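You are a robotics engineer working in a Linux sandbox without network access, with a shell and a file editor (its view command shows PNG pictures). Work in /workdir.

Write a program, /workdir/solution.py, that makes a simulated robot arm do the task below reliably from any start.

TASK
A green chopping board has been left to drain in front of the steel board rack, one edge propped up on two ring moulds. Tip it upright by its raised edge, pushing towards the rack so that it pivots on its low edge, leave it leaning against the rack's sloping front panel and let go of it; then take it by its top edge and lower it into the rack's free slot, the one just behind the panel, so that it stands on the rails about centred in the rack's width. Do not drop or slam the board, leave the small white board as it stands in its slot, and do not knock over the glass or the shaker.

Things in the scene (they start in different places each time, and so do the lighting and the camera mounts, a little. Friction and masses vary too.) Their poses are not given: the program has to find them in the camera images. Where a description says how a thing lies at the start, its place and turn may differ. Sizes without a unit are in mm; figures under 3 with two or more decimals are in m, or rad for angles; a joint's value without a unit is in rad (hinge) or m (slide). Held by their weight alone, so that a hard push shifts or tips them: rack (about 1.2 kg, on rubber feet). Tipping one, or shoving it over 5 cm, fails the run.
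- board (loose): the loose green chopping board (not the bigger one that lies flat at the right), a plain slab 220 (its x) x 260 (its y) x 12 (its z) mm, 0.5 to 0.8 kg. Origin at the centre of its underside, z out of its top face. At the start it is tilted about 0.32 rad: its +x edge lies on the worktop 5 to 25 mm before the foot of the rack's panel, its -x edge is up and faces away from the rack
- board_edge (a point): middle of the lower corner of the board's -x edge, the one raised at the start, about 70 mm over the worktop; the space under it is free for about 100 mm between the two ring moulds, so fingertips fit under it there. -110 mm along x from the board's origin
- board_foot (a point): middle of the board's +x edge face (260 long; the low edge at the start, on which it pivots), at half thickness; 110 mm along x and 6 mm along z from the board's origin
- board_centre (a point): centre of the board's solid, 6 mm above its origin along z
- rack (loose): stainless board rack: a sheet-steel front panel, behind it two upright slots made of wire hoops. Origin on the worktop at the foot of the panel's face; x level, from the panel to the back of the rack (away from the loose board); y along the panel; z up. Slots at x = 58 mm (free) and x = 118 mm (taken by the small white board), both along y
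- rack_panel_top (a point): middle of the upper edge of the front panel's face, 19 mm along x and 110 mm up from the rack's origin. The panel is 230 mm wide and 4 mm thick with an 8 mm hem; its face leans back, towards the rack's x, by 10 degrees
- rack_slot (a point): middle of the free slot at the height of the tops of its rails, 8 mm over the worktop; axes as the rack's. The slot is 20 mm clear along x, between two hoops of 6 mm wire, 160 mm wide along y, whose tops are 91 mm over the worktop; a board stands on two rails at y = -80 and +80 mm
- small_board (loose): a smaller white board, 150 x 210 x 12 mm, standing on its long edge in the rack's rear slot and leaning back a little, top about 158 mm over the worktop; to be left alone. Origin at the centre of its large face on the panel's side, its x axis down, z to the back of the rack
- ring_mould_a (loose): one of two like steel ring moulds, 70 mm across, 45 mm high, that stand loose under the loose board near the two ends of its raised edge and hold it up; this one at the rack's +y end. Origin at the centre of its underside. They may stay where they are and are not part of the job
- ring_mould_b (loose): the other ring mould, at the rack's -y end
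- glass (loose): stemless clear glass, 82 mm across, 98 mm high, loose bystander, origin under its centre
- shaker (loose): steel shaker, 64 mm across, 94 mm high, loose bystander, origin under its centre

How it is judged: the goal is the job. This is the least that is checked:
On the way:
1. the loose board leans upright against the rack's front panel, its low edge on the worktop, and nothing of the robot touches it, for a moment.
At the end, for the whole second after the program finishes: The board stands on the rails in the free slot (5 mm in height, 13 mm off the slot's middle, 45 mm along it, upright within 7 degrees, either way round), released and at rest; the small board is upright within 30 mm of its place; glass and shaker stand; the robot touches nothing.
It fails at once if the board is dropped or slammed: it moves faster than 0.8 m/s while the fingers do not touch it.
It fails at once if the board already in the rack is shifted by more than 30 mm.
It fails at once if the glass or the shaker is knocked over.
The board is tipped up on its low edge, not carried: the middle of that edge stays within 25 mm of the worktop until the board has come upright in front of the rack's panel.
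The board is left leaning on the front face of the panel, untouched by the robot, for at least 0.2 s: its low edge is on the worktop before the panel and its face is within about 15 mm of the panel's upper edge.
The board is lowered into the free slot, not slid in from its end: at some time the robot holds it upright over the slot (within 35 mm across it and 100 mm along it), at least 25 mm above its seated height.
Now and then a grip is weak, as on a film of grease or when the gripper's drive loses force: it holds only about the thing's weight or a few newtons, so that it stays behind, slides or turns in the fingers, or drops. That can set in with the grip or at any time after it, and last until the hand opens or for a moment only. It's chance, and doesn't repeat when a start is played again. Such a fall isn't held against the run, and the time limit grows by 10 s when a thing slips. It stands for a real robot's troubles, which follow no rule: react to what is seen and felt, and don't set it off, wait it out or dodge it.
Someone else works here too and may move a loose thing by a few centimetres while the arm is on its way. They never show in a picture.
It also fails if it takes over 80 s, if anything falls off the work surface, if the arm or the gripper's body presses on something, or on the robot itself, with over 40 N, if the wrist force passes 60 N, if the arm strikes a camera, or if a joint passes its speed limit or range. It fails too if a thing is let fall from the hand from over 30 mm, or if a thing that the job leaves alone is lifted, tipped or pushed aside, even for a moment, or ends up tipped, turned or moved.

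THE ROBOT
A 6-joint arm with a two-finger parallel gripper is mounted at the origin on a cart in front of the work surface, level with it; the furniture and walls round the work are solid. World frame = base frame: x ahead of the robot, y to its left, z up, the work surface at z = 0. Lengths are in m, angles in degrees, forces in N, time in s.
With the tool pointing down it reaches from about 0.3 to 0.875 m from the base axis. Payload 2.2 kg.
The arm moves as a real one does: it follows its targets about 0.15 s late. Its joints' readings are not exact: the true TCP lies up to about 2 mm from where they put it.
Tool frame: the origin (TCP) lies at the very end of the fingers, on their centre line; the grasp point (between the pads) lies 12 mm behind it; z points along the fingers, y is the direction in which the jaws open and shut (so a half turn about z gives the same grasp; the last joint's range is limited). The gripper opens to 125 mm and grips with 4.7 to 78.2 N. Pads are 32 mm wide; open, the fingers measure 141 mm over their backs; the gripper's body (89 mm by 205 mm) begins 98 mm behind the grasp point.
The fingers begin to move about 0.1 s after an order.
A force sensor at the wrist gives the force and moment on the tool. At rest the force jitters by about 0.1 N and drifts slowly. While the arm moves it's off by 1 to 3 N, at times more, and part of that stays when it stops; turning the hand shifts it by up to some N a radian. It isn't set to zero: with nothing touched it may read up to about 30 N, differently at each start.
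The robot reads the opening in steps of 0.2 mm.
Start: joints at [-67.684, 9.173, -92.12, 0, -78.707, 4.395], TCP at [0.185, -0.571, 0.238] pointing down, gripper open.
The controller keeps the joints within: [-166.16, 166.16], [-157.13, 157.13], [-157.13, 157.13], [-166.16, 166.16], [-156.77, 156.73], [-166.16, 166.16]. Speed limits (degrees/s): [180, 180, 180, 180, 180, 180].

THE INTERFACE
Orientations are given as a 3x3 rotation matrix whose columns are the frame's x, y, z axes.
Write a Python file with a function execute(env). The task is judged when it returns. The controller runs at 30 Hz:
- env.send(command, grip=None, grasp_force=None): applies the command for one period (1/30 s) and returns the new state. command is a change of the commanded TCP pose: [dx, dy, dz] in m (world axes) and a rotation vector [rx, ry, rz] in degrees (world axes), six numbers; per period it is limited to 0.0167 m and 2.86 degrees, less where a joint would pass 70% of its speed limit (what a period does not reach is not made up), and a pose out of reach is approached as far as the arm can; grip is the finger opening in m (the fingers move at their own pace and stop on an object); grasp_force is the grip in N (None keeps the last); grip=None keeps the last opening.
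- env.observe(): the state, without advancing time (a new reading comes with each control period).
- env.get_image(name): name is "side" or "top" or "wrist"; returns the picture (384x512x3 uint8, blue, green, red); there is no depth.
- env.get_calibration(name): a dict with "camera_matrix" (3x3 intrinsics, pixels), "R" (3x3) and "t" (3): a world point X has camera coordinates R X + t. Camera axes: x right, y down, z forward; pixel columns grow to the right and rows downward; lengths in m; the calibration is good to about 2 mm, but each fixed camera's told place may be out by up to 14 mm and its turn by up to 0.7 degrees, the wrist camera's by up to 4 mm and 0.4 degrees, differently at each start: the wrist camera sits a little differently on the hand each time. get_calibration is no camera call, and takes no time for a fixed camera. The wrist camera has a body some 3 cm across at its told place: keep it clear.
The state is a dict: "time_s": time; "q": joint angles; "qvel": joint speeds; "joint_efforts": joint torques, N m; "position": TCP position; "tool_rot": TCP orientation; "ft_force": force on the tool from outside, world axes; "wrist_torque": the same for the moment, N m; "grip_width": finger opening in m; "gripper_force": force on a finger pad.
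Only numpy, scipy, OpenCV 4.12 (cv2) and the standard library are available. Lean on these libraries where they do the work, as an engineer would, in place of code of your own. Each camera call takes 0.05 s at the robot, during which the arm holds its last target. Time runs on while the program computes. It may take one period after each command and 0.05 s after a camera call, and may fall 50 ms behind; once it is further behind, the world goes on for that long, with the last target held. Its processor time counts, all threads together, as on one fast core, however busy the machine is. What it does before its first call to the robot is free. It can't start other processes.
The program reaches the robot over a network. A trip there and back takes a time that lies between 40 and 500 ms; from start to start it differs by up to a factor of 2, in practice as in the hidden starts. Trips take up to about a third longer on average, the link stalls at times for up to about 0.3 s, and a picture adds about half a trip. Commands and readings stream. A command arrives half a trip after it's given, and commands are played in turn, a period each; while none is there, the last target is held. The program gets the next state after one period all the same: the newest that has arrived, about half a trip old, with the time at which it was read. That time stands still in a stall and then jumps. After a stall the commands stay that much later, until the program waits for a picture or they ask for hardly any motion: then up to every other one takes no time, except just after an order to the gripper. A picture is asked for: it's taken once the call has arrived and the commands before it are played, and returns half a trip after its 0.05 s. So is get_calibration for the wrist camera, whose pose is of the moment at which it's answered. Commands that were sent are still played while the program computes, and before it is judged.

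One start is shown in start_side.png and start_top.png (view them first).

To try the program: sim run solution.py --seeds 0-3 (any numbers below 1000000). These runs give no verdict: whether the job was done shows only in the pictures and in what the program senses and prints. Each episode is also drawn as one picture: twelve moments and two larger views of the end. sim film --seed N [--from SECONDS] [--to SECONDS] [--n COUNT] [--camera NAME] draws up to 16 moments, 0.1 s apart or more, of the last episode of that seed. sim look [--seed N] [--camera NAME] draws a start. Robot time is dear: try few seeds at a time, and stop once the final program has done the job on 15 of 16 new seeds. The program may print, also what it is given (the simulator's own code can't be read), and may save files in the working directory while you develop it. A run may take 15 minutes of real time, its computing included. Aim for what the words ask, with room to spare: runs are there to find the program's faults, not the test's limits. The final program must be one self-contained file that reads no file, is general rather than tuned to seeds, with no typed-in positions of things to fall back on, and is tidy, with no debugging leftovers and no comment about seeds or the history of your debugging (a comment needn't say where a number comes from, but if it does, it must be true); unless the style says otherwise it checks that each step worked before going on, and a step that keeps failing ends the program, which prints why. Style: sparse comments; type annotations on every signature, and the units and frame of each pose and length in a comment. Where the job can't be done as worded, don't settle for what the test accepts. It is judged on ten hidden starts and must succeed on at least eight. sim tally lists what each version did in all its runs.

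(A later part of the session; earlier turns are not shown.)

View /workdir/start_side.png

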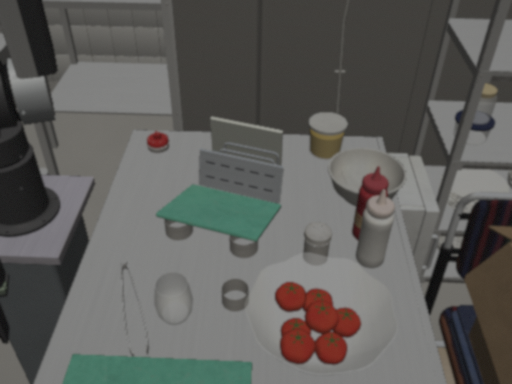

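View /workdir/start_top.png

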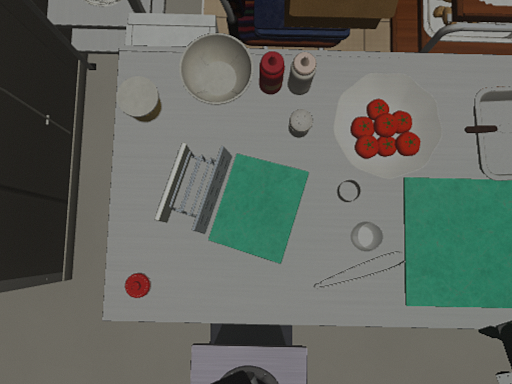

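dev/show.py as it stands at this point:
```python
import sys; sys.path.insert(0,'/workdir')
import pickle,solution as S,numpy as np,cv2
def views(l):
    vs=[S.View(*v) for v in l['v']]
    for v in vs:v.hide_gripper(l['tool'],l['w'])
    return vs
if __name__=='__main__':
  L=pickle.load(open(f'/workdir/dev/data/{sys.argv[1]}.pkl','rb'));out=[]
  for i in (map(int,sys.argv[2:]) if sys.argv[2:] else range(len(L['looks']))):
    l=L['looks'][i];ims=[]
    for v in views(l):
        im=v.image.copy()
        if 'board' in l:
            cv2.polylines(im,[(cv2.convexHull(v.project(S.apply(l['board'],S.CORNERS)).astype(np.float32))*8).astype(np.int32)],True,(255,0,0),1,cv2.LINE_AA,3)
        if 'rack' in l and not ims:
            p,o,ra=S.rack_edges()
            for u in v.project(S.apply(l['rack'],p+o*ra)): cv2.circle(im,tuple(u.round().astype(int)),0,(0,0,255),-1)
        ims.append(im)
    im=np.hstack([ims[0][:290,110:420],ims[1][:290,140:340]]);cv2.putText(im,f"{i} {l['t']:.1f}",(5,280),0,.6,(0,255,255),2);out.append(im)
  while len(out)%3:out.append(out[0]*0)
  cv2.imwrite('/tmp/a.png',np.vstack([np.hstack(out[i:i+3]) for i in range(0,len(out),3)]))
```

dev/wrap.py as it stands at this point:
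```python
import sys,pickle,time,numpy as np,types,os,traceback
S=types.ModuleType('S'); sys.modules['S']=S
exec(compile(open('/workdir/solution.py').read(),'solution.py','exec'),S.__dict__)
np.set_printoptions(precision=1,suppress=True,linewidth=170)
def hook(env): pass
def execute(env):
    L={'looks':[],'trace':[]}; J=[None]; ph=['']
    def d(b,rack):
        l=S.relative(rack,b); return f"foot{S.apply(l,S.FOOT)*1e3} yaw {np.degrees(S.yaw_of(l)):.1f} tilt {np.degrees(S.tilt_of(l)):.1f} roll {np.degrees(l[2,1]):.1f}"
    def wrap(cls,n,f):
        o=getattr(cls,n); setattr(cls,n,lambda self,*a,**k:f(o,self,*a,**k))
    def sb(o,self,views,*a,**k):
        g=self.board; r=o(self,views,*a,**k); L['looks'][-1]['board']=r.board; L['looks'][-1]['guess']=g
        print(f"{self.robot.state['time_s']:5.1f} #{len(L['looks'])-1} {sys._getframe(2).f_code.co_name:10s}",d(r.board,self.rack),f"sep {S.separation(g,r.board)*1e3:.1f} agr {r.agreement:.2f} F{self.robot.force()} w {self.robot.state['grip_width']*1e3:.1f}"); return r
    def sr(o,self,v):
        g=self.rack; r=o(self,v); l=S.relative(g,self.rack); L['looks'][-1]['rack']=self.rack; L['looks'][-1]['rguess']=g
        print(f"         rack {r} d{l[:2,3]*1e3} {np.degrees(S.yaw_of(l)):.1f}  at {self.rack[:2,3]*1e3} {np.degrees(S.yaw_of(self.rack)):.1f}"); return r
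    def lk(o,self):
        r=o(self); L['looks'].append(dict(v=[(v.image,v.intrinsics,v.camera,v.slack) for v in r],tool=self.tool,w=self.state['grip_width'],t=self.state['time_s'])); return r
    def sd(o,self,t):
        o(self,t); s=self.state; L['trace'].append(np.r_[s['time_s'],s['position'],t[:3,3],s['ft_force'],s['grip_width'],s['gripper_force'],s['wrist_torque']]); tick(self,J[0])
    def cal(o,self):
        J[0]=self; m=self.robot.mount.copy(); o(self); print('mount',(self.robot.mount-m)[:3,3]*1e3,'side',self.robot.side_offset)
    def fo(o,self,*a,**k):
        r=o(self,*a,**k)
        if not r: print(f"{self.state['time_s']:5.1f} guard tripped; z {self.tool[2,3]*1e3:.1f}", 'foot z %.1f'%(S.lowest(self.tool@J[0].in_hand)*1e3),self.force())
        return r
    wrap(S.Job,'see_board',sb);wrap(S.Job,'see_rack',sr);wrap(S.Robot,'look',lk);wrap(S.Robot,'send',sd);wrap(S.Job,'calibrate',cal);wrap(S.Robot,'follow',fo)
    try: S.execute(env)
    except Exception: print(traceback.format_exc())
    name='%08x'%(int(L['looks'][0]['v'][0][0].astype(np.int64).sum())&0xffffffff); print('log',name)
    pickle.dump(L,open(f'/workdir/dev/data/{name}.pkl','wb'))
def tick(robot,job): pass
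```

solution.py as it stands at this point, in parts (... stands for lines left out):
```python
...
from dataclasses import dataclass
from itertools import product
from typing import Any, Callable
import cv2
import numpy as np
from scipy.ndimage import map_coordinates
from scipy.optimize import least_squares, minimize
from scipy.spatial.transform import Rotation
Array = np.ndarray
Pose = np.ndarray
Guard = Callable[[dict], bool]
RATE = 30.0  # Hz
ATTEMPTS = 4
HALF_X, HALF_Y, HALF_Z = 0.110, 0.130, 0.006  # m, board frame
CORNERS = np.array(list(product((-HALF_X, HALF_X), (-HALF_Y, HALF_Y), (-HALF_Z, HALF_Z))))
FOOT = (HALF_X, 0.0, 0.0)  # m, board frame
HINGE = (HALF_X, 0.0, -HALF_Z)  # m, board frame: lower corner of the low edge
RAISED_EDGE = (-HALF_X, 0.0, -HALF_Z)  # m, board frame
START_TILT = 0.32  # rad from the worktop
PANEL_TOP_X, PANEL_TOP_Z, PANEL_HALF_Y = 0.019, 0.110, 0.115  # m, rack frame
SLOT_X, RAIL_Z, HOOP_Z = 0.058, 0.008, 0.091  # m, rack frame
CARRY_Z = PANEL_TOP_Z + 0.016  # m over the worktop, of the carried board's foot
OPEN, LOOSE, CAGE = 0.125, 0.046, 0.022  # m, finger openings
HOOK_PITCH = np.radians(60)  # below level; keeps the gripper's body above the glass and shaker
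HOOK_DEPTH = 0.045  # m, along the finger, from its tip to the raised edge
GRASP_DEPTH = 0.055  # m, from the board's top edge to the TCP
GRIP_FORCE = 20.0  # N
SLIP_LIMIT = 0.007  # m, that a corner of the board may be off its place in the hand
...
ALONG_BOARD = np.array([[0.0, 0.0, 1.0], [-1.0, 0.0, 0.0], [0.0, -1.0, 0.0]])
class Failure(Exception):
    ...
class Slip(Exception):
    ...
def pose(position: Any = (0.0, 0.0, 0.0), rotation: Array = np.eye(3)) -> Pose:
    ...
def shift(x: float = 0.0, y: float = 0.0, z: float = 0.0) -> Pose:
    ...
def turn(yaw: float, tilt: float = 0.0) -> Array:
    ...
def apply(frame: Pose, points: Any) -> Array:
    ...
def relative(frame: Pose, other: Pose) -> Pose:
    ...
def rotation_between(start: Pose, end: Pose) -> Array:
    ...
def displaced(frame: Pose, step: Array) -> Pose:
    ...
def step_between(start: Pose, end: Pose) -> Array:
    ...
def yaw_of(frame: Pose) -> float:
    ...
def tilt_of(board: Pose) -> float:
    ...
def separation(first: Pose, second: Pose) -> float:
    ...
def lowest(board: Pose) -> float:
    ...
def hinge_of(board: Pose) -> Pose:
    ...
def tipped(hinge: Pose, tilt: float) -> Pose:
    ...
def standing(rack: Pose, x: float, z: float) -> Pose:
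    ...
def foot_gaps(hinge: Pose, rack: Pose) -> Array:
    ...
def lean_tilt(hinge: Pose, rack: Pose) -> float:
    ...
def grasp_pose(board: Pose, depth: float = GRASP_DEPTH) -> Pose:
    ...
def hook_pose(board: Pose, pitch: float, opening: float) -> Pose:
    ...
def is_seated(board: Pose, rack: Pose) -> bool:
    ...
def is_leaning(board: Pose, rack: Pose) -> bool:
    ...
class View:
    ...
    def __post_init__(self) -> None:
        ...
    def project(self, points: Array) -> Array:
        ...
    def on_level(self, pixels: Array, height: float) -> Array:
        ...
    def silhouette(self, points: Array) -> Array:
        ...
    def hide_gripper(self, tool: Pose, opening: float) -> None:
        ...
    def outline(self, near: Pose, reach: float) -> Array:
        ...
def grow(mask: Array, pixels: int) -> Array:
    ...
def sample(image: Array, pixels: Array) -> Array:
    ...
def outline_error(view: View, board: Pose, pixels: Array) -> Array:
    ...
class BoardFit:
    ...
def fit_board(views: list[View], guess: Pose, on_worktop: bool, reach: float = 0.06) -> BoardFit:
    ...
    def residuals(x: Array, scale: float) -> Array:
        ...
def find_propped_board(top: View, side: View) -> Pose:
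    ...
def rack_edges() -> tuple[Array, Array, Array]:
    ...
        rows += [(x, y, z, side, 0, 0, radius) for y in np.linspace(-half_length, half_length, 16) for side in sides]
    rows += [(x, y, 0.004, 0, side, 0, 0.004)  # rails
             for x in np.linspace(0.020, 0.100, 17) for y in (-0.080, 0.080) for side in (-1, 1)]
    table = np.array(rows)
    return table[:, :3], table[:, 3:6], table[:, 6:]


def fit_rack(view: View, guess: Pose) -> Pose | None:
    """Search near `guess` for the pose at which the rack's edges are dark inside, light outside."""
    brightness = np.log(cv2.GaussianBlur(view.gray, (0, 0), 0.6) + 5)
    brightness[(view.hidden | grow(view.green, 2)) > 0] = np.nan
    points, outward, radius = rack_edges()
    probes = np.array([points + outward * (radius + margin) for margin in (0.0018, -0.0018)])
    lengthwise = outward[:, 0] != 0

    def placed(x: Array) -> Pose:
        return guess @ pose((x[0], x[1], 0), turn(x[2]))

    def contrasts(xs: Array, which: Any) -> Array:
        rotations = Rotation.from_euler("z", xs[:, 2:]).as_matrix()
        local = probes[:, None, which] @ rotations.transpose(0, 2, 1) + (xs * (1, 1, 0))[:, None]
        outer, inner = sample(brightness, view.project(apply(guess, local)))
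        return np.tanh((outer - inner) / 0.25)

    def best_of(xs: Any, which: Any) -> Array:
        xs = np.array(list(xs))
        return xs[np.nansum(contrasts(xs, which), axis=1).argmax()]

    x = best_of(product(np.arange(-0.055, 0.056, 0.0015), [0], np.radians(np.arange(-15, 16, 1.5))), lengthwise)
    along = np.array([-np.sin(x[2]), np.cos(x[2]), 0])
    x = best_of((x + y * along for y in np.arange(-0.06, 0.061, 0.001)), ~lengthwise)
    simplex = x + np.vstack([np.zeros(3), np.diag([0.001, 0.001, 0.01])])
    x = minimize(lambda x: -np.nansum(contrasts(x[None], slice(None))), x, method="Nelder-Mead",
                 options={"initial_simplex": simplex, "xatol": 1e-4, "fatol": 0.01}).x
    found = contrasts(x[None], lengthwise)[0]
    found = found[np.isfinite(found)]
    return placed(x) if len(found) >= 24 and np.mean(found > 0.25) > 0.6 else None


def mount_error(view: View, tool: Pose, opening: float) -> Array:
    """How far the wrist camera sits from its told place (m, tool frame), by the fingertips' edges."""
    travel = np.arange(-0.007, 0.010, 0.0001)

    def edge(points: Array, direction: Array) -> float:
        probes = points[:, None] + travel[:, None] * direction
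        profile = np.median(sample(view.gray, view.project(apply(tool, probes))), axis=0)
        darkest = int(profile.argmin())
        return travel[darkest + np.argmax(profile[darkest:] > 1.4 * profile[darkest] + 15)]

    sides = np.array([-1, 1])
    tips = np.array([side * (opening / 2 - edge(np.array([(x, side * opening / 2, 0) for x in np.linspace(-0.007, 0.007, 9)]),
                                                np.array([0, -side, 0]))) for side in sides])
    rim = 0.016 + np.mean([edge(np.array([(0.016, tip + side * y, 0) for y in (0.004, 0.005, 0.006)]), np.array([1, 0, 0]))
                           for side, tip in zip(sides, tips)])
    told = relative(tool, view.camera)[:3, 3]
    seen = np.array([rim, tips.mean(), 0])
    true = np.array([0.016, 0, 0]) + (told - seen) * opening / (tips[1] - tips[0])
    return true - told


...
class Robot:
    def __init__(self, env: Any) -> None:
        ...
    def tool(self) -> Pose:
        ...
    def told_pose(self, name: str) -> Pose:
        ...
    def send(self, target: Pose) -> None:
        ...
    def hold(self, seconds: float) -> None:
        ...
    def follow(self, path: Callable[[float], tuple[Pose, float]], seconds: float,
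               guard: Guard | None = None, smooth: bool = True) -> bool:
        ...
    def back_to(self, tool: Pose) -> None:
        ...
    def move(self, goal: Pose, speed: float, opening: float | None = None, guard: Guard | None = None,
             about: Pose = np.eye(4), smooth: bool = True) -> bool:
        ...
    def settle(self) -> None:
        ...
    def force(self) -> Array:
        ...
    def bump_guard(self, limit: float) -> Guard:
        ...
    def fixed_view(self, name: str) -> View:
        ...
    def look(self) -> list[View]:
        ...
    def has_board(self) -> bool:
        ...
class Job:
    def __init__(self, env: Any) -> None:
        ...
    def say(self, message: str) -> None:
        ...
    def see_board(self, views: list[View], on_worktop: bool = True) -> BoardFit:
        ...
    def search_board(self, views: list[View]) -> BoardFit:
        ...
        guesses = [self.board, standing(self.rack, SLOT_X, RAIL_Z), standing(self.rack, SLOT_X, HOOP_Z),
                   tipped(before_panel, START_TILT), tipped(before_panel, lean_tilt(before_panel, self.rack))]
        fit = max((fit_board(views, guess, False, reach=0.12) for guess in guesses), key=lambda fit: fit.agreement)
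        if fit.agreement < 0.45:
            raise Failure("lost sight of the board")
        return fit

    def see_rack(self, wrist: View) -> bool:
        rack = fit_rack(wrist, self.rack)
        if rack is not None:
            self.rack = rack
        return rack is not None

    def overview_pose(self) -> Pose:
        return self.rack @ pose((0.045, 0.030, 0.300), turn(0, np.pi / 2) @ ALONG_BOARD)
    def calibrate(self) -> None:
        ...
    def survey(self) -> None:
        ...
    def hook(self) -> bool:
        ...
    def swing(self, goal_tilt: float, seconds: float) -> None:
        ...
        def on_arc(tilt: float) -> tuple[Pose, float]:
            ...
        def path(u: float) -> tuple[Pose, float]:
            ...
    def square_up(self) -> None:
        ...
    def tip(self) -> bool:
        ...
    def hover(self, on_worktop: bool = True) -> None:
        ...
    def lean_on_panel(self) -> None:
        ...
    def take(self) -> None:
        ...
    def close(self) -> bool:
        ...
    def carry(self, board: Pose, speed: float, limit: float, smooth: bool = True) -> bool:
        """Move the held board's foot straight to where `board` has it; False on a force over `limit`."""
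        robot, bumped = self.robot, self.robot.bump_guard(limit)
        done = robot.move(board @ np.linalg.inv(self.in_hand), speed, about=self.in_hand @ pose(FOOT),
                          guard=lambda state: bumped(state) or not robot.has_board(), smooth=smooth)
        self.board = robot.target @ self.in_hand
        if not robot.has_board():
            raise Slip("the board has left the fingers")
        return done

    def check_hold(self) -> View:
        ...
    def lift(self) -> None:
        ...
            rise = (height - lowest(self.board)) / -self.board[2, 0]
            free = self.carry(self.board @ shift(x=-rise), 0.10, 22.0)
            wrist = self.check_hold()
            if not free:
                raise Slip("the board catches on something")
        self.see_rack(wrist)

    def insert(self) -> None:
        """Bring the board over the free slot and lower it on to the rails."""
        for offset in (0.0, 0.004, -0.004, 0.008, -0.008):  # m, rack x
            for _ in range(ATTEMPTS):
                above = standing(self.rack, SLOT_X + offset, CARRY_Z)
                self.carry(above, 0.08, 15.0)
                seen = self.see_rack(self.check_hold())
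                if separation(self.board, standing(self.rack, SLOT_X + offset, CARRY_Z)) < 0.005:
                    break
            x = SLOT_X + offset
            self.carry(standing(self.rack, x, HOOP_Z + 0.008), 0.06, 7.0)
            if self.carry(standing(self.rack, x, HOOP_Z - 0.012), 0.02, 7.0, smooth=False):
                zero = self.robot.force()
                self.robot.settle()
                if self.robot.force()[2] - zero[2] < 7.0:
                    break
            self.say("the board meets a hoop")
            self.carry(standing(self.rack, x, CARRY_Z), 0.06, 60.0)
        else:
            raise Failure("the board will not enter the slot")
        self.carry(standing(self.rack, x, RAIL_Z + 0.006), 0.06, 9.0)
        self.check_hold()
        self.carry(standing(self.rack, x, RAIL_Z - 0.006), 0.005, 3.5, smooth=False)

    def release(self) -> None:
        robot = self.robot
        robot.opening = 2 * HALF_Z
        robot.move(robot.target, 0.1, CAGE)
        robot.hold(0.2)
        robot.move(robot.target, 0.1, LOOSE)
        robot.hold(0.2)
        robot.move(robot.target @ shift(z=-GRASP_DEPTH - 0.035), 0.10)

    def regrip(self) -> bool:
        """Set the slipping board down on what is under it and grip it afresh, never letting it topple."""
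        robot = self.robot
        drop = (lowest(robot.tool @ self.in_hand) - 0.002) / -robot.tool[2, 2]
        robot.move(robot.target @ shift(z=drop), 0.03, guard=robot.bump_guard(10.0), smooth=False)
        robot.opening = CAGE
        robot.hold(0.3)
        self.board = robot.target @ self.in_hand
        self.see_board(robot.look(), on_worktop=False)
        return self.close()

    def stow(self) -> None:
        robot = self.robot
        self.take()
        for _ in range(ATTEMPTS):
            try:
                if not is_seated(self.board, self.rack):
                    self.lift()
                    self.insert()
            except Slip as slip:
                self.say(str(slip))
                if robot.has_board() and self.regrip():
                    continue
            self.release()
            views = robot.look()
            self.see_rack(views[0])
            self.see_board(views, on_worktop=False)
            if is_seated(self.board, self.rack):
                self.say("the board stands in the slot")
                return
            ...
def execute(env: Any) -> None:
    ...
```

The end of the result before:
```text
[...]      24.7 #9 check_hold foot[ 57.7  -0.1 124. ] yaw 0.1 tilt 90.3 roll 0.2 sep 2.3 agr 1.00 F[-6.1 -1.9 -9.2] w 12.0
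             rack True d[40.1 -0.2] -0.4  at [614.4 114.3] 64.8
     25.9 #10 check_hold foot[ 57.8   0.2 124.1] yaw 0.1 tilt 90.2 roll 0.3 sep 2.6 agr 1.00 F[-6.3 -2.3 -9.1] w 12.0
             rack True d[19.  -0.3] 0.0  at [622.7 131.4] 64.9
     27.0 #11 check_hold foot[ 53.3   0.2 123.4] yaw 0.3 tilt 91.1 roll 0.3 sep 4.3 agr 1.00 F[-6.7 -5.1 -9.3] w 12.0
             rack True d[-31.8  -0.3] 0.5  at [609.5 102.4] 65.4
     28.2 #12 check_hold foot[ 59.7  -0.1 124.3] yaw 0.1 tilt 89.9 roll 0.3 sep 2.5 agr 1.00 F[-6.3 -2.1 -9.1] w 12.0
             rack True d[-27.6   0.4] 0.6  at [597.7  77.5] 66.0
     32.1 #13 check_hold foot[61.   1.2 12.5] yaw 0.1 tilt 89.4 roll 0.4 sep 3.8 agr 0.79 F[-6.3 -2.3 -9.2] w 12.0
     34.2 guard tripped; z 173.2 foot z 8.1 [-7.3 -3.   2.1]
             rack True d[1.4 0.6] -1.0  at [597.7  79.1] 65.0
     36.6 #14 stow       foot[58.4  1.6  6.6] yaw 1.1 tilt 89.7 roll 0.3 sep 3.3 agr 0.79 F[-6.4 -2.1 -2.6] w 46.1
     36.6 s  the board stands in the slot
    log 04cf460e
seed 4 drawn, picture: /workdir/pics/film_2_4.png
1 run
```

```bash
cd /workdir; python3 dev/show.py 04cf460e
```

View /tmp/a.png

View /workdir/pics/film_2_4.png

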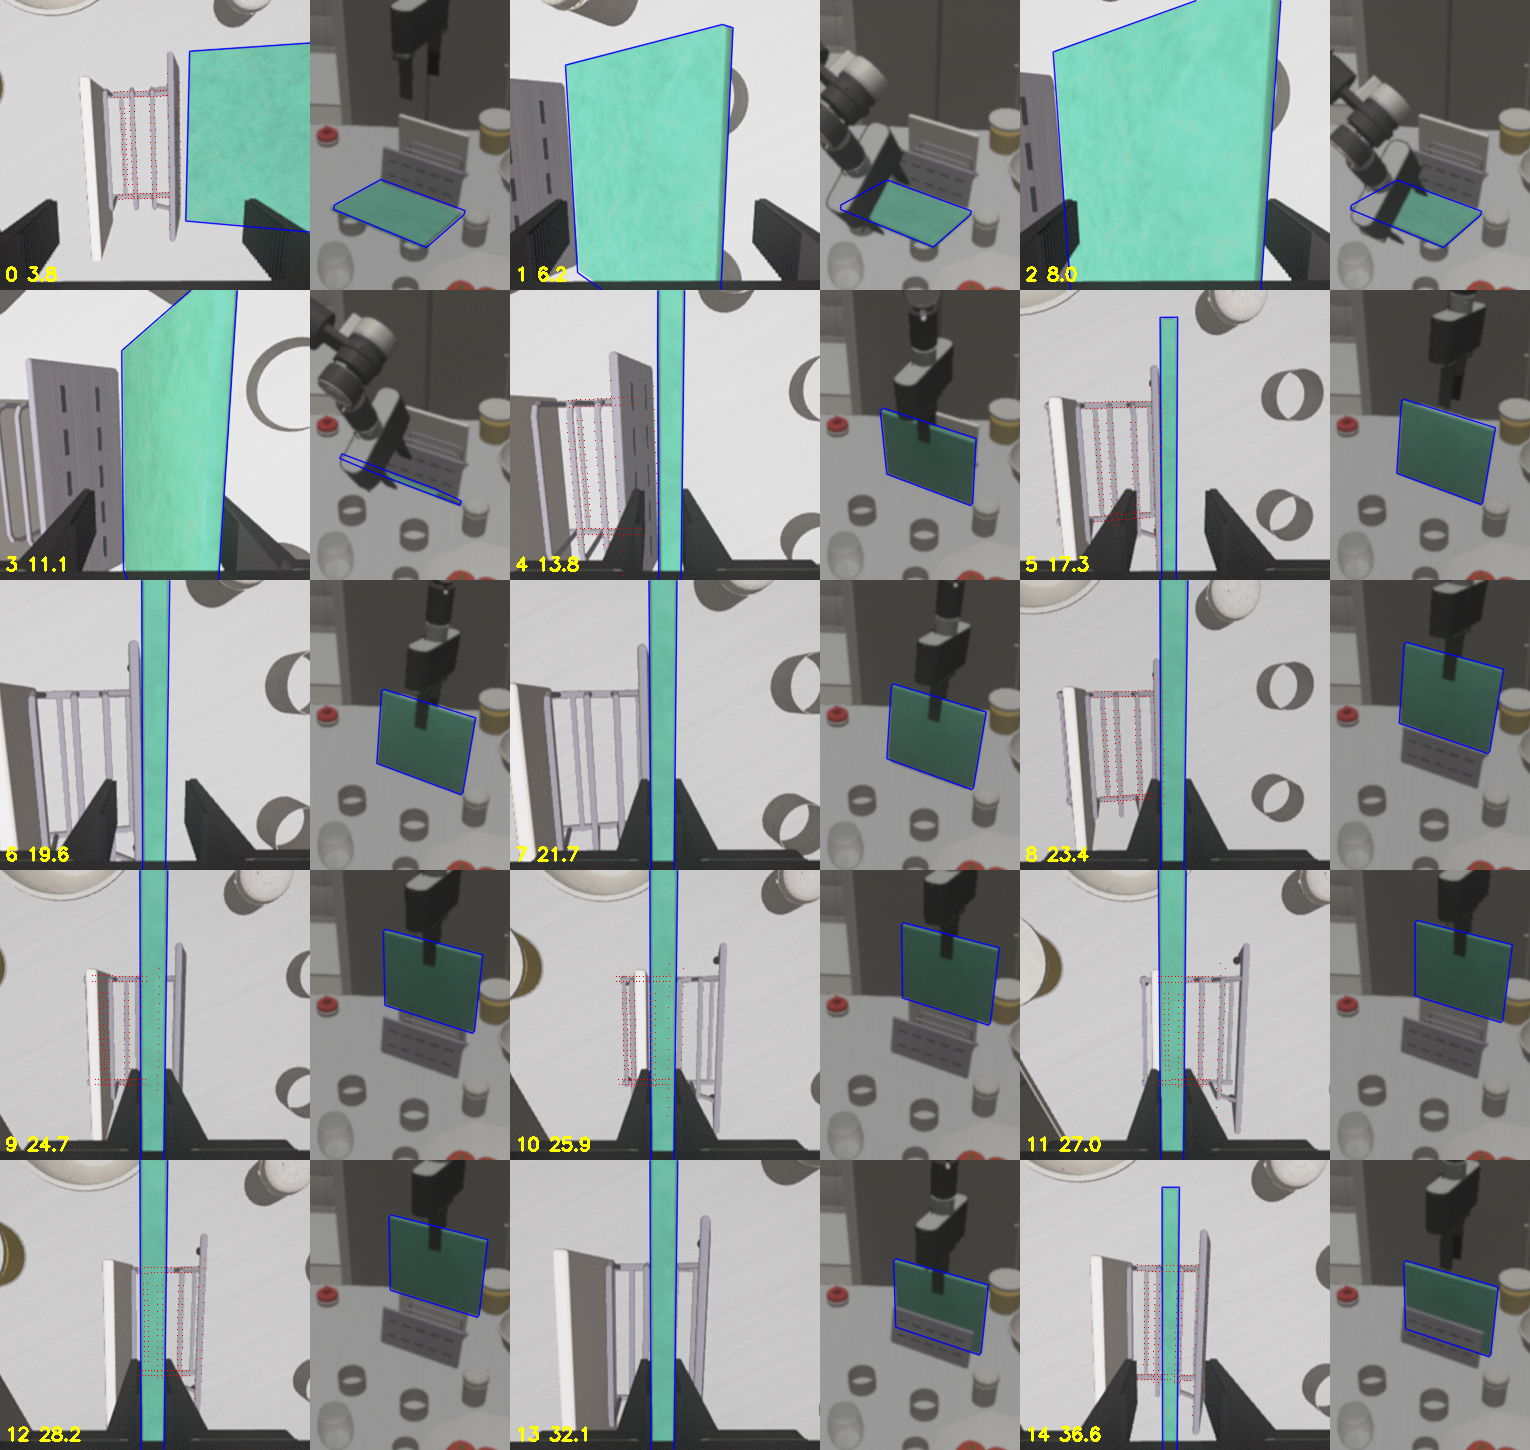

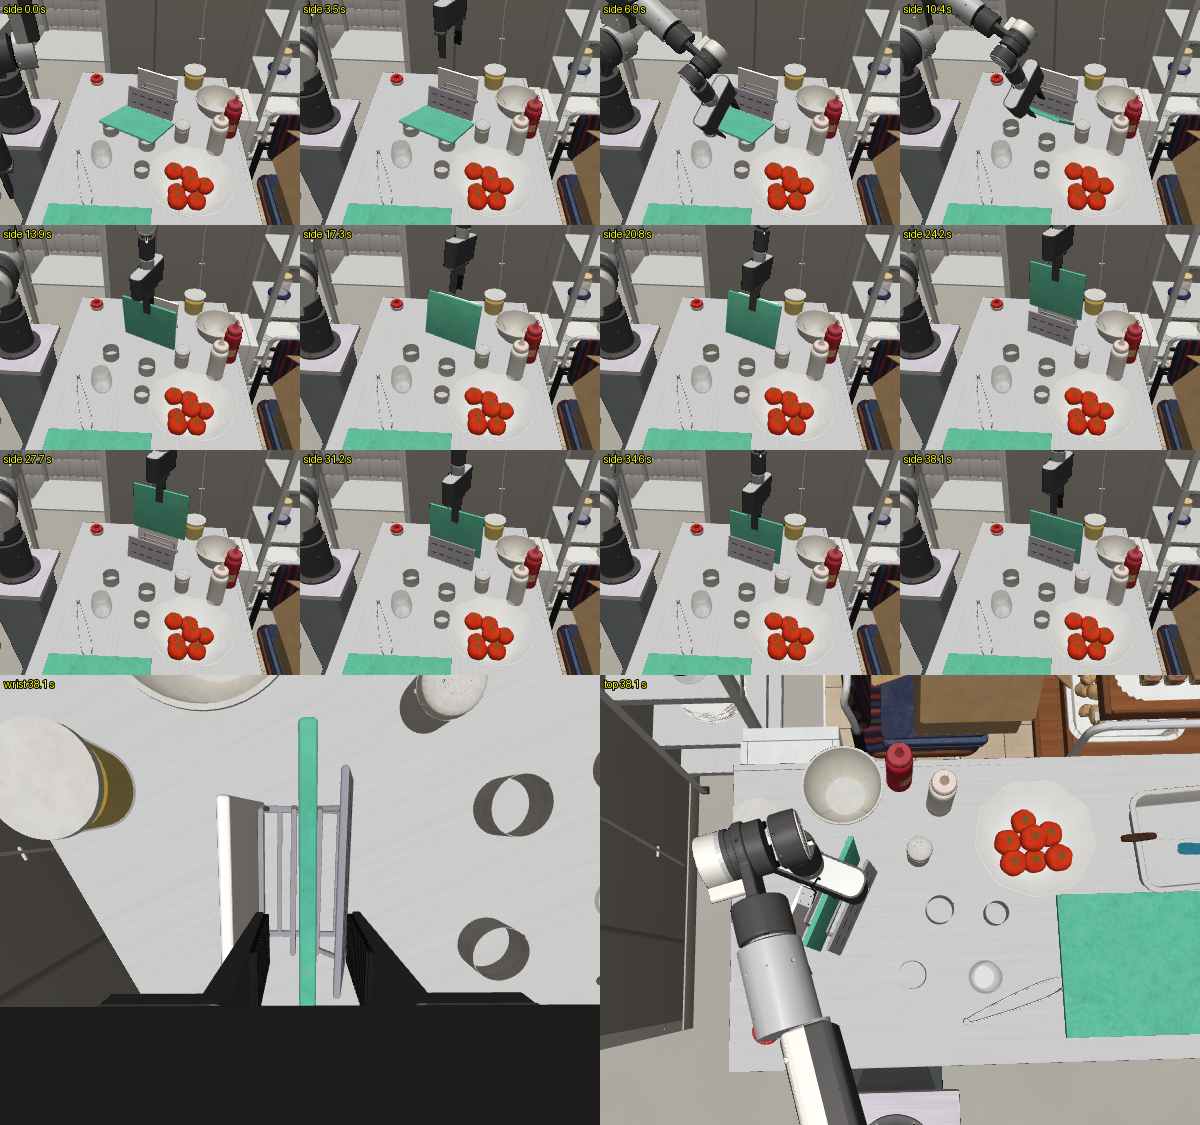

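```bash
cd /workdir; python3 - <<'E'
s=open('solution.py').read()
def rep(a,b,new):
    global s
    i=s.index(a); j=s.index(b,i); s=s[:i]+new+s[j:]
rep('def fit_rack','    brightness =','''def fit_rack(view: View, guess: Pose, search: bool) -> Pose | None:
    """The pose at which the rack's edges are dark inside and light outside, if there is one.

    It is looked for at `guess`, and with `search` also some centimetres around it. Searching
    needs the hoops in view: without them, other wires can be mistaken for them.
    """
''')
rep('    def placed(x','    def contrasts','')
rep('    def best_of','def mount_error','''    def score(xs: Array, which: Any) -> Array:
        return np.nansum(contrasts(xs, which) - 0.2, axis=1)

    def best_of(xs: Any, which: Any) -> Array:
        xs = np.array(list(xs))
        return xs[score(xs, which).argmax()]

    def refined(x: Array) -> Pose | None:
        along = np.array([-np.sin(x[2]), np.cos(x[2]), 0])
        x = best_of((x + y * along for y in np.arange(-0.06, 0.061, 0.001)), ~lengthwise)
        simplex = x + np.vstack([np.zeros(3), np.diag([0.001, 0.001, 0.01])])
        x = minimize(lambda x: -score(x[None], slice(None))[0], x, method="Nelder-Mead",
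                     options={"initial_simplex": simplex, "xatol": 1e-4, "fatol": 0.01}).x
        found = contrasts(x[None], lengthwise)[0]
        found = found[np.isfinite(found)]
        if len(found) < 30 or np.mean(found > 0.2) < 0.7:
            return None
        return guess @ pose((x[0], x[1], 0), turn(x[2]))

    if not search:
        return refined(np.zeros(3))
    return refined(best_of(product(np.arange(-0.06, 0.061, 0.0015), [0], np.radians(np.arange(-15, 16, 1.5))), lengthwise))


''')
s=s.replace("It is looked for at `guess`, and with `search` also some centimetres around it.","It is looked for at `guess`, or with `search` within some centimetres of it.")
s=s.replace('''    def see_rack(self, wrist: View) -> bool:
        rack = fit_rack(wrist, self.rack)
''','''    def see_rack(self, wrist: View, search: bool = True) -> bool:
        rack = fit_rack(wrist, self.rack, search)
''')
rep('    def insert','    def release','''    def over_slot(self, offset: float) -> None:
        """Hold the board over the free slot, `offset` (m, rack x) from its middle."""
        for _ in range(ATTEMPTS):
            self.carry(standing(self.rack, SLOT_X + offset, CARRY_Z), 0.08, 15.0)
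            if self.see_rack(self.check_hold(), search=False):
                if separation(self.board, standing(self.rack, SLOT_X + offset, CARRY_Z)) < 0.004:
                    return
            else:
                self.say("the rack is not where it was")
                self.carry(standing(self.rack, -0.015, CARRY_Z), 0.08, 15.0)
                self.see_rack(self.check_hold())
        self.carry(standing(self.rack, -0.015, CARRY_Z), 0.08, 15.0)
        raise Failure("cannot line the board up with the slot")

    def insert(self) -> None:
        """Lower the board between the hoops on to the rails."""
        robot = self.robot
        for offset in (0.0, 0.004, -0.004, 0.008, -0.008):
            self.over_slot(offset)
            x, bumped = SLOT_X + offset, robot.bump_guard(7.0)
            # This stage ends before empty fingers could reach a board that has slid down into the slot.
            if (self.carry(standing(self.rack, x, HOOP_Z + 0.006), 0.06, 7.0)
                    and self.carry(standing(self.rack, x, RAIL_Z + GRASP_DEPTH + 0.008), 0.025, 7.0, smooth=False)):
                robot.settle()
                if not bumped(robot.state):
                    break
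            self.say("the board meets a hoop")
            self.carry(standing(self.rack, x, CARRY_Z), 0.06, np.inf)
        else:
            raise Failure("the board will not enter the slot")
        self.check_hold()
        self.carry(standing(self.rack, SLOT_X + offset / 2, RAIL_Z + 0.006), 0.06, 9.0)
        robot.settle()
        self.carry(standing(self.rack, SLOT_X + offset / 2, RAIL_Z - 0.006), 0.005, 3.5, smooth=False)

''')
rep('    def regrip','    def stow','''    def regrip(self) -> bool:
        """Set the slipping board down and grip it afresh, the fingers staying round it."""
        robot = self.robot
        for _ in range(ATTEMPTS):
            in_rack = apply(relative(self.rack, self.board), FOOT)[0] > PANEL_TOP_X
            height = lowest(self.board)
            clearance = height - (RAIL_Z if in_rack else 0.0)
            if clearance < 0.004:
                break
            depth = relative(self.board, robot.tool)[0, 3] + HALF_X
            # Pause while empty fingers would still be above a board that has slid out of them.
            drop = clearance - depth - 0.003 if clearance > depth + 0.012 else clearance + 0.002
            robot.move(robot.target @ shift(z=drop), 0.04, guard=robot.bump_guard(10.0), smooth=False)
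            self.board = self.board @ shift(x=drop)
            self.see_board(robot.look(), on_worktop=False)
            if not robot.has_board():
                return False
            if lowest(self.board) > height - drop / 2:
                break
        robot.opening = CAGE
        robot.hold(0.3)
        self.see_board(robot.look(), on_worktop=False)
        return self.close()

''')
s=s.replace("""        if not robot.has_board():
            raise Slip("the board has left the fingers")
        return done""","""        if not robot.has_board():
            raise Slip("the board has left the fingers")
        return done""")
open('solution.py','w').write(s)
w=open('dev/wrap.py').read()
w=w.replace("def sr(o,self,v):\n        g=self.rack; r=o(self,v)","def sr(o,self,v,**k):\n        g=self.rack; r=o(self,v,**k)")
open('dev/wrap.py','w').write(w)
E
sim run dev/wrap.py --seeds 0-3
```

```text
seed 0: ran (35.27 s, 0.43 s of it while the program computed)
  peaks (forces smoothed over 0.04 s; joint_speed as a share of its limit): {'wrist_N': 8.98, 'joint_speed': 0.34}
  printed:
      3.7 #0 calibrate  foot[-23.3  -3.6   4. ] yaw 0.4 tilt 18.2 roll -0.0 sep 11.9 agr 1.00 F[ -2.    6.  -12.5] w 125.1
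             rack True d[ -2.1 -19.3] -1.2  at [605.2  49. ] 63.2
    mount [ 2.4 -0.2  5.9] side [-3.3 -1.2]
      6.1 #1 hook       foot[-12.4  20.9   4.5] yaw 1.1 tilt 18.7 roll -0.0 sep 3.0 agr 1.00 F[ -1.7   6.4 -10.8] w 124.9
      8.0 #2 hook       foot[-12.1  21.    3.8] yaw 1.2 tilt 18.7 roll 0.0 sep 0.8 agr 1.00 F[ -1.6   6.1 -10.7] w 124.9
     11.1 #3 tip        foot[-9.2 22.3  3.6] yaw 1.0 tilt 45.3 roll 0.0 sep 2.7 agr 1.00 F[ -1.6   4.9 -12.8] w 75.1
     13.8 #4 tip        foot[-7.8 18.6  0.4] yaw 0.7 tilt 85.4 roll 0.1 sep 4.4 agr 1.00 F[ -2.    6.2 -11.8] w 22.1
             rack True d[-1.  -0.3] 0.3  at [605.   47.9] 63.6
     17.3 #5 hover      foot[-6.  19.9  0.7] yaw 0.3 tilt 99.8 roll 0.0 sep 1.5 agr 1.00 F[ -1.8   6.  -13. ] w 46.1
             rack True d[0.4 0.1] -0.3  at [605.   48.3] 63.3
     17.3 s  the board leans on the panel
     19.6 #6 take       foot[-7.4 19.4  0.9] yaw 0.4 tilt 100.0 roll 0.2 sep 1.4 agr 1.00 F[ -1.8   6.3 -12.8] w 46.1
     21.7 #7 check_hold foot[-3.6 19.3 16. ] yaw 0.3 tilt 99.0 roll 0.3 sep 2.7 agr 1.00 F[ -1.9   5.1 -19.7] w 12.0
     23.5 #8 check_hold foot[ 15.1  18.1 124.7] yaw 0.4 tilt 98.9 roll 0.4 sep 3.6 agr 1.00 F[ -1.8   6.4 -19.5] w 12.0
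             rack True d[ 0.4 -1.3] 0.9  at [606.4  48.1] 64.1
     25.0 #9 check_hold foot[ 57.5   1.2 121.1] yaw -0.0 tilt 90.3 roll 0.3 sep 5.6 agr 1.00 F[ -2.    6.  -18.8] w 12.0
             rack True d[0.9 0.4] -0.1  at [606.4  49. ] 64.1
     27.7 #10 check_hold foot[60.3  2.3 71.6] yaw -0.3 tilt 89.7 roll 1.0 sep 4.3 agr 0.78 F[ -1.7   6.2 -18.8] w 12.0
     31.4 guard tripped; z 173.2 foot z 7.9 [-2.2  5.  -6.1]
             rack True d[-0.1  0.9] -0.7  at [605.6  49.4] 63.3
     33.8 #11 stow       foot[59.5  2.4  5.3] yaw 0.9 tilt 89.8 roll 0.7 sep 5.7 agr 0.77 F[ -1.3   6.1 -12.1] w 46.1
     33.8 s  the board stands in the slot
    log 03cfd07f
seed 1: ran (53.4 s, 0.62 s of it while the program computed)
  peaks (forces smoothed over 0.04 s; joint_speed as a share of its limit): {'wrist_N': 10.69, 'joint_speed': 0.35}
  printed:
      4.0 #0 calibrate  foot[-25.7  -1.7   4.9] yaw 0.0 tilt 18.0 roll -0.0 sep 12.8 agr 1.00 F[ 2.5 -1.6 -3.1] w 125.1
             rack True d[-0.3  3.6] 0.6  at [606.5 240.3] 87.6
    mount [2.1 3.6 4.5] side [1.3 2.6]
      6.3 #1 hook       foot[-11.5  -1.4   3.9] yaw -0.4 tilt 18.7 roll 0.0 sep 3.3 agr 1.00 F[ 2.5 -3.8 -2.8] w 124.9
      8.1 #2 hook       foot[-11.1  -1.6   3.6] yaw -0.4 tilt 18.6 roll -0.0 sep 0.8 agr 1.00 F[ 2.6 -4.  -2.5] w 124.9
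     11.1 #3 tip        foot[-9.1 -0.5  2.9] yaw -0.7 tilt 45.4 roll -0.0 sep 2.3 agr 0.99 F[ 2.6 -4.5 -4.8] w 75.1
     13.7 #4 tip        foot[-8.1 -1.6  0.4] yaw -0.7 tilt 85.2 roll 0.2 sep 1.8 agr 1.00 F[ 2.8 -2.3 -3. ] w 22.1
             rack True d[-0.6 -0.5] 0.4  at [606.9 239.8] 88.0
     17.2 #5 hover      foot[-7.5 -1.7  1. ] yaw -1.0 tilt 100.1 roll 0.1 sep 1.7 agr 1.00 F[ 2.7 -1.2 -3.5] w 46.1
             rack True d[0.7 0.8] -0.8  at [606.2 240.5] 87.2
     17.2 s  the board leans on the panel
     19.4 #6 take       foot[-8.2 -4.6  0.9] yaw -0.3 tilt 100.1 roll 0.1 sep 2.4 agr 1.00 F[ 2.9 -1.2 -3.6] w 46.1
     21.4 #7 check_hold foot[-7.  -4.1 17. ] yaw -0.3 tilt 99.8 roll 0.5 sep 3.2 agr 1.00 F[ 2.9 -1.6 -8.9] w 12.0
     23.0 #8 check_hold foot[ 11.8  -5.4 125.7] yaw -0.3 tilt 99.6 roll 0.4 sep 2.7 agr 1.00 F[ 2.9 -1.1 -8.7] w 12.0
             rack True d[-0.3 -0.6] 0.6  at [606.7 240.1] 87.8
     24.2 #9 check_hold foot[ 57.9  -0.  123.8] yaw 0.1 tilt 90.1 roll 0.3 sep 2.8 agr 1.00 F[ 2.7 -2.  -8.4] w 12.0
             rack True d[1.1 0.6] -0.3  at [606.2 241.2] 87.5
     26.7 #10 check_hold foot[64.8  2.3 75.2] yaw 0.0 tilt 88.3 roll 1.0 sep 9.5 agr 0.71 F[ 2.5 -1.9 -8.2] w 12.0
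     26.7 s  the board has moved in the fingers
     28.9 #11 regrip     foot[64.2  1.7  6.6] yaw 0.2 tilt 88.4 roll 0.7 sep 4.4 agr 0.81 F[ 0.3 -2.5  5.6] w 12.0
     29.8 #12 regrip     foot[64.1  1.7  6.9] yaw 0.2 tilt 88.4 roll 0.7 sep 0.3 agr 0.79 F[ 2.8 -1.8 -2.9] w 22.1
             rack True d[-0.2  0.1] -0.2  at [606. 241.] 87.3
     33.1 #13 stow       foot[71.8  2.7  7.1] yaw 0.3 tilt 87.0 roll 0.4 sep 7.7 agr 0.81 F[ 2.6 -1.8 -3. ] w 46.1
     35.3 #14 take       foot[71.6  1.6  6.1] yaw 0.3 tilt 87.1 roll 0.6 sep 2.4 agr 0.81 F[ 2.7 -1.9 -2.8] w 45.9
     37.3 #15 check_hold foot[75.5  3.8 22.4] yaw 0.3 tilt 85.5 roll 0.9 sep 8.5 agr 0.82 F[  2.6  -7.  -11.6] w 13.2
     38.8 #16 check_hold foot[ 63.7  -0.1 128.9] yaw 0.4 tilt 87.2 roll 0.7 sep 3.5 agr 1.00 F[ 2.8 -2.  -8.3] w 12.0
             rack True d[ 0.4 -0.2] 0.2  at [606.2 241.4] 87.6
     39.8 #17 check_hold foot[ 60.7  -2.  127.4] yaw 0.1 tilt 89.3 roll -0.2 sep 3.4 agr 1.00 F[ 2.7 -1.7 -8. ] w 12.0
             rack True d[-0.5 -0. ] -0.0  at [606.2 240.9] 87.5
     42.3 #18 check_hold foot[64.9 -0.5 77. ] yaw 0.1 tilt 88.3 roll 0.3 sep 9.2 agr 0.76 F[ 2.8 -1.8 -7.9] w 12.0
     42.3 s  the board has moved in the fingers
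     44.5 #19 regrip     foot[64.9 -1.1  6.9] yaw 0.3 tilt 88.3 roll 0.7 sep 3.5 agr 0.78 F[ 3.8 -2.9  6.1] w 12.0
     45.4 #20 regrip     foot[64.8 -1.3  7. ] yaw 0.2 tilt 88.3 roll 0.6 sep 0.4 agr 0.76 F[ 2.8 -1.7 -2.8] w 22.1
             rack True d[0.4 0.2] -0.3  at [606.  241.3] 87.2
     48.8 #21 stow       foot[72.4  0.6  7.1] yaw 0.2 tilt 86.8 roll 0.4 sep 8.8 agr 0.85 F[ 2.8 -1.8 -2.9] w 45.9
     51.0 #22 take       foot[70.9 -1.   7.6] yaw 0.4 tilt 87.2 roll 0.6 sep 2.6 agr 0.78 F[ 2.8 -2.1 -2.8] w 45.9
    stopped: could not stand the board in the slot
    log 044e445c
seed 2: ran (35.29 s, 0.4 s of it while the program computed)
  peaks (forces smoothed over 0.04 s; joint_speed as a share of its limit): {'wrist_N': 8.13, 'joint_speed': 0.38}
  printed:
      4.2 #0 calibrate  foot[-39.2 -21.9   6.5] yaw -0.3 tilt 17.9 roll -0.6 sep 34.6 agr 0.97 F[ -0.5  -1.6 -10.3] w 125.1
             rack True d[-1.8 -6.2] 1.7  at [552.6 193.9] 65.1
    mount [ 2.9 -0.3  4.2] side [ 4.1 -3.6]
      6.6 #1 hook       foot[-11.9   9.    5.2] yaw -1.7 tilt 19.1 roll -0.1 sep 4.9 agr 0.98 F[ -0.3  -2.1 -10.5] w 124.9
      8.5 #2 hook       foot[-10.4   8.    4.5] yaw -1.9 tilt 18.9 roll -0.0 sep 2.2 agr 1.00 F[ -0.4  -1.9 -10. ] w 124.9
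     11.7 #3 tip        foot[-7.6  8.6  3.2] yaw -1.6 tilt 45.5 roll -0.0 sep 2.6 agr 1.00 F[ -0.9  -2.9 -12.1] w 75.1
     14.3 #4 tip        foot[-7.2  9.2  0.4] yaw -1.2 tilt 85.7 roll -0.1 sep 2.5 agr 1.00 F[ -0.4  -1.6 -10.5] w 22.1
             rack True d[-0.2 -2.3] 1.0  at [554.6 192.7] 66.0
     17.8 #5 hover      foot[-5.9  9.5  1.3] yaw -1.7 tilt 99.9 roll -0.2 sep 3.1 agr 1.00 F[ -0.1  -1.1 -10.8] w 46.1
             rack True d[0.3 1.7] -0.8  at [553.3 193.7] 65.2
     17.8 s  the board leans on the panel
     20.2 #6 take       foot[-6.6 10.8  0.5] yaw -1.0 tilt 100.1 roll -0.0 sep 3.4 agr 1.00 F[ -0.2  -1.2 -10.8] w 46.1
     22.3 #7 check_hold foot[-5.3  9.7 13.8] yaw -1.1 tilt 99.8 roll -0.7 sep 6.4 agr 1.00 F[ -0.6  -2.6 -17.7] w 12.0
     23.9 #8 check_hold foot[ 13.3  10.  123.7] yaw -1.1 tilt 99.8 roll -0.7 sep 5.2 agr 1.00 F[ -0.4  -1.4 -17.2] w 12.0
             rack True d[-0.3 -0.7] 0.4  at [553.7 193.1] 65.6
     25.3 #9 check_hold foot[ 56.4   0.  122. ] yaw -0.1 tilt 90.7 roll -0.6 sep 5.4 agr 1.00 F[ -0.5  -1.5 -17.5] w 12.0
             rack True d[1.6 0.7] 0.2  at [553.8 194.9] 65.7
     27.9 #10 check_hold foot[60.9  2.  72.2] yaw -0.4 tilt 89.6 roll 0.6 sep 4.4 agr 0.81 F[ -0.3  -1.3 -16.9] w 12.0
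     31.5 guard tripped; z 172.9 foot z 7.7 [-2.9 -1.8 -3.4]
             rack True d[-1.4 -0.2] -0.1  at [553.4 193.5] 65.6
     33.9 #11 stow       foot[59.4 -2.2  8.4] yaw -0.0 tilt 90.1 roll -0.1 sep 2.7 agr 0.81 F[ -0.5  -1.3 -10.5] w 46.1
     33.9 s  the board stands in the slot
    log 04063bd3
seed 3: ran (34.56 s, 0.47 s of it while the program computed)
  peaks (forces smoothed over 0.04 s; joint_speed as a share of its limit): {'wrist_N': 8.92, 'joint_speed': 0.32}; upsets: ['glass was moved 25 mm at 1.9 s']
  printed:
      3.9 #0 calibrate  foot[-24.2  -6.8   4.8] yaw -0.5 tilt 18.4 roll -0.0 sep 14.1 agr 1.00 F[ 1.9  0.3 -0.1] w 125.1
             rack True d[-1.5  4.9] 1.6  at [617.7 122.2] 77.9
    mount [0.6 0.7 6.4] side [3.3 3. ]
      6.2 #1 hook       foot[-12.6  -2.2   5.4] yaw -1.4 tilt 18.9 roll -0.1 sep 3.2 agr 0.99 F[ 2.  -0.   0.7] w 124.9
      8.0 #2 hook       foot[-11.6  -3.    4.5] yaw -1.4 tilt 18.7 roll -0.0 sep 2.2 agr 1.00 F[2.  0.2 0.6] w 124.9
     11.0 #3 tip        foot[-8.6 -1.9  3.6] yaw -1.9 tilt 45.3 roll 0.0 sep 3.9 agr 1.00 F[ 1.3 -0.7 -1.4] w 75.1
     13.6 #4 tip        foot[-8.  -3.2  0. ] yaw -1.0 tilt 85.6 roll 0.0 sep 3.5 agr 1.00 F[ 2.  -0.1  0. ] w 22.1
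             rack True d[-0.8 -0.6] 0.3  at [618.1 121.3] 78.2
     17.2 #5 hover      foot[-5.  -3.   0.5] yaw -0.9 tilt 99.4 roll 0.0 sep 3.2 agr 1.00 F[ 2.1  0.2 -0.2] w 46.1
             rack True d[0.9 0.7] -0.6  at [617.6 122.4] 77.6
     17.2 s  the board leans on the panel
     19.6 #6 take       foot[-6.  -3.7 -0.2] yaw -0.3 tilt 99.4 roll 0.0 sep 0.7 agr 1.00 F[2.1 0.1 0.1] w 46.1
     21.6 #7 check_hold foot[-4.8 -3.2 13.9] yaw -0.2 tilt 99.0 roll -0.0 sep 4.2 agr 1.00 F[ 0.6 -3.  -7.3] w 12.0
     23.3 #8 check_hold foot[ 15.6  -2.5 123.8] yaw -0.5 tilt 98.1 roll 0.4 sep 3.7 agr 1.00 F[ 2.4  0.1 -6.1] w 12.0
             rack True d[-0.5 -0.3] 0.4  at [617.8 121.8] 78.0
     24.6 #9 check_hold foot[ 59.5  -0.2 121.4] yaw -0.1 tilt 89.7 roll 0.0 sep 4.5 agr 1.00 F[ 2.2  0.3 -5.7] w 12.0
             rack True d[1.3 0.3] -0.1  at [617.7 123.2] 77.9
     27.1 #10 check_hold foot[61.3  1.7 70. ] yaw -0.3 tilt 89.4 roll 0.5 sep 3.8 agr 0.71 F[ 2.1  0.3 -6.1] w 12.0
     30.8 guard tripped; z 172.5 foot z 7.4 [-0.3 -0.   5.8]
             rack True d[ 0.  -0.3] 0.2  at [618.1 123.2] 78.0
     33.1 #11 stow       foot[58.4  0.8  6.2] yaw -0.1 tilt 89.9 roll 0.3 sep 2.2 agr 0.83 F[2.1 0.4 0.2] w 46.1
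     33.1 s  the board stands in the slot
    log 0446ce5f
seed 0 drawn, picture: /workdir/pics/film_6_0.png
seed 1 drawn, picture: /workdir/pics/film_6_1.png
seed 2 drawn, picture: /workdir/pics/film_6_2.png
seed 3 drawn, picture: /workdir/pics/film_6_3.png
4 run
```

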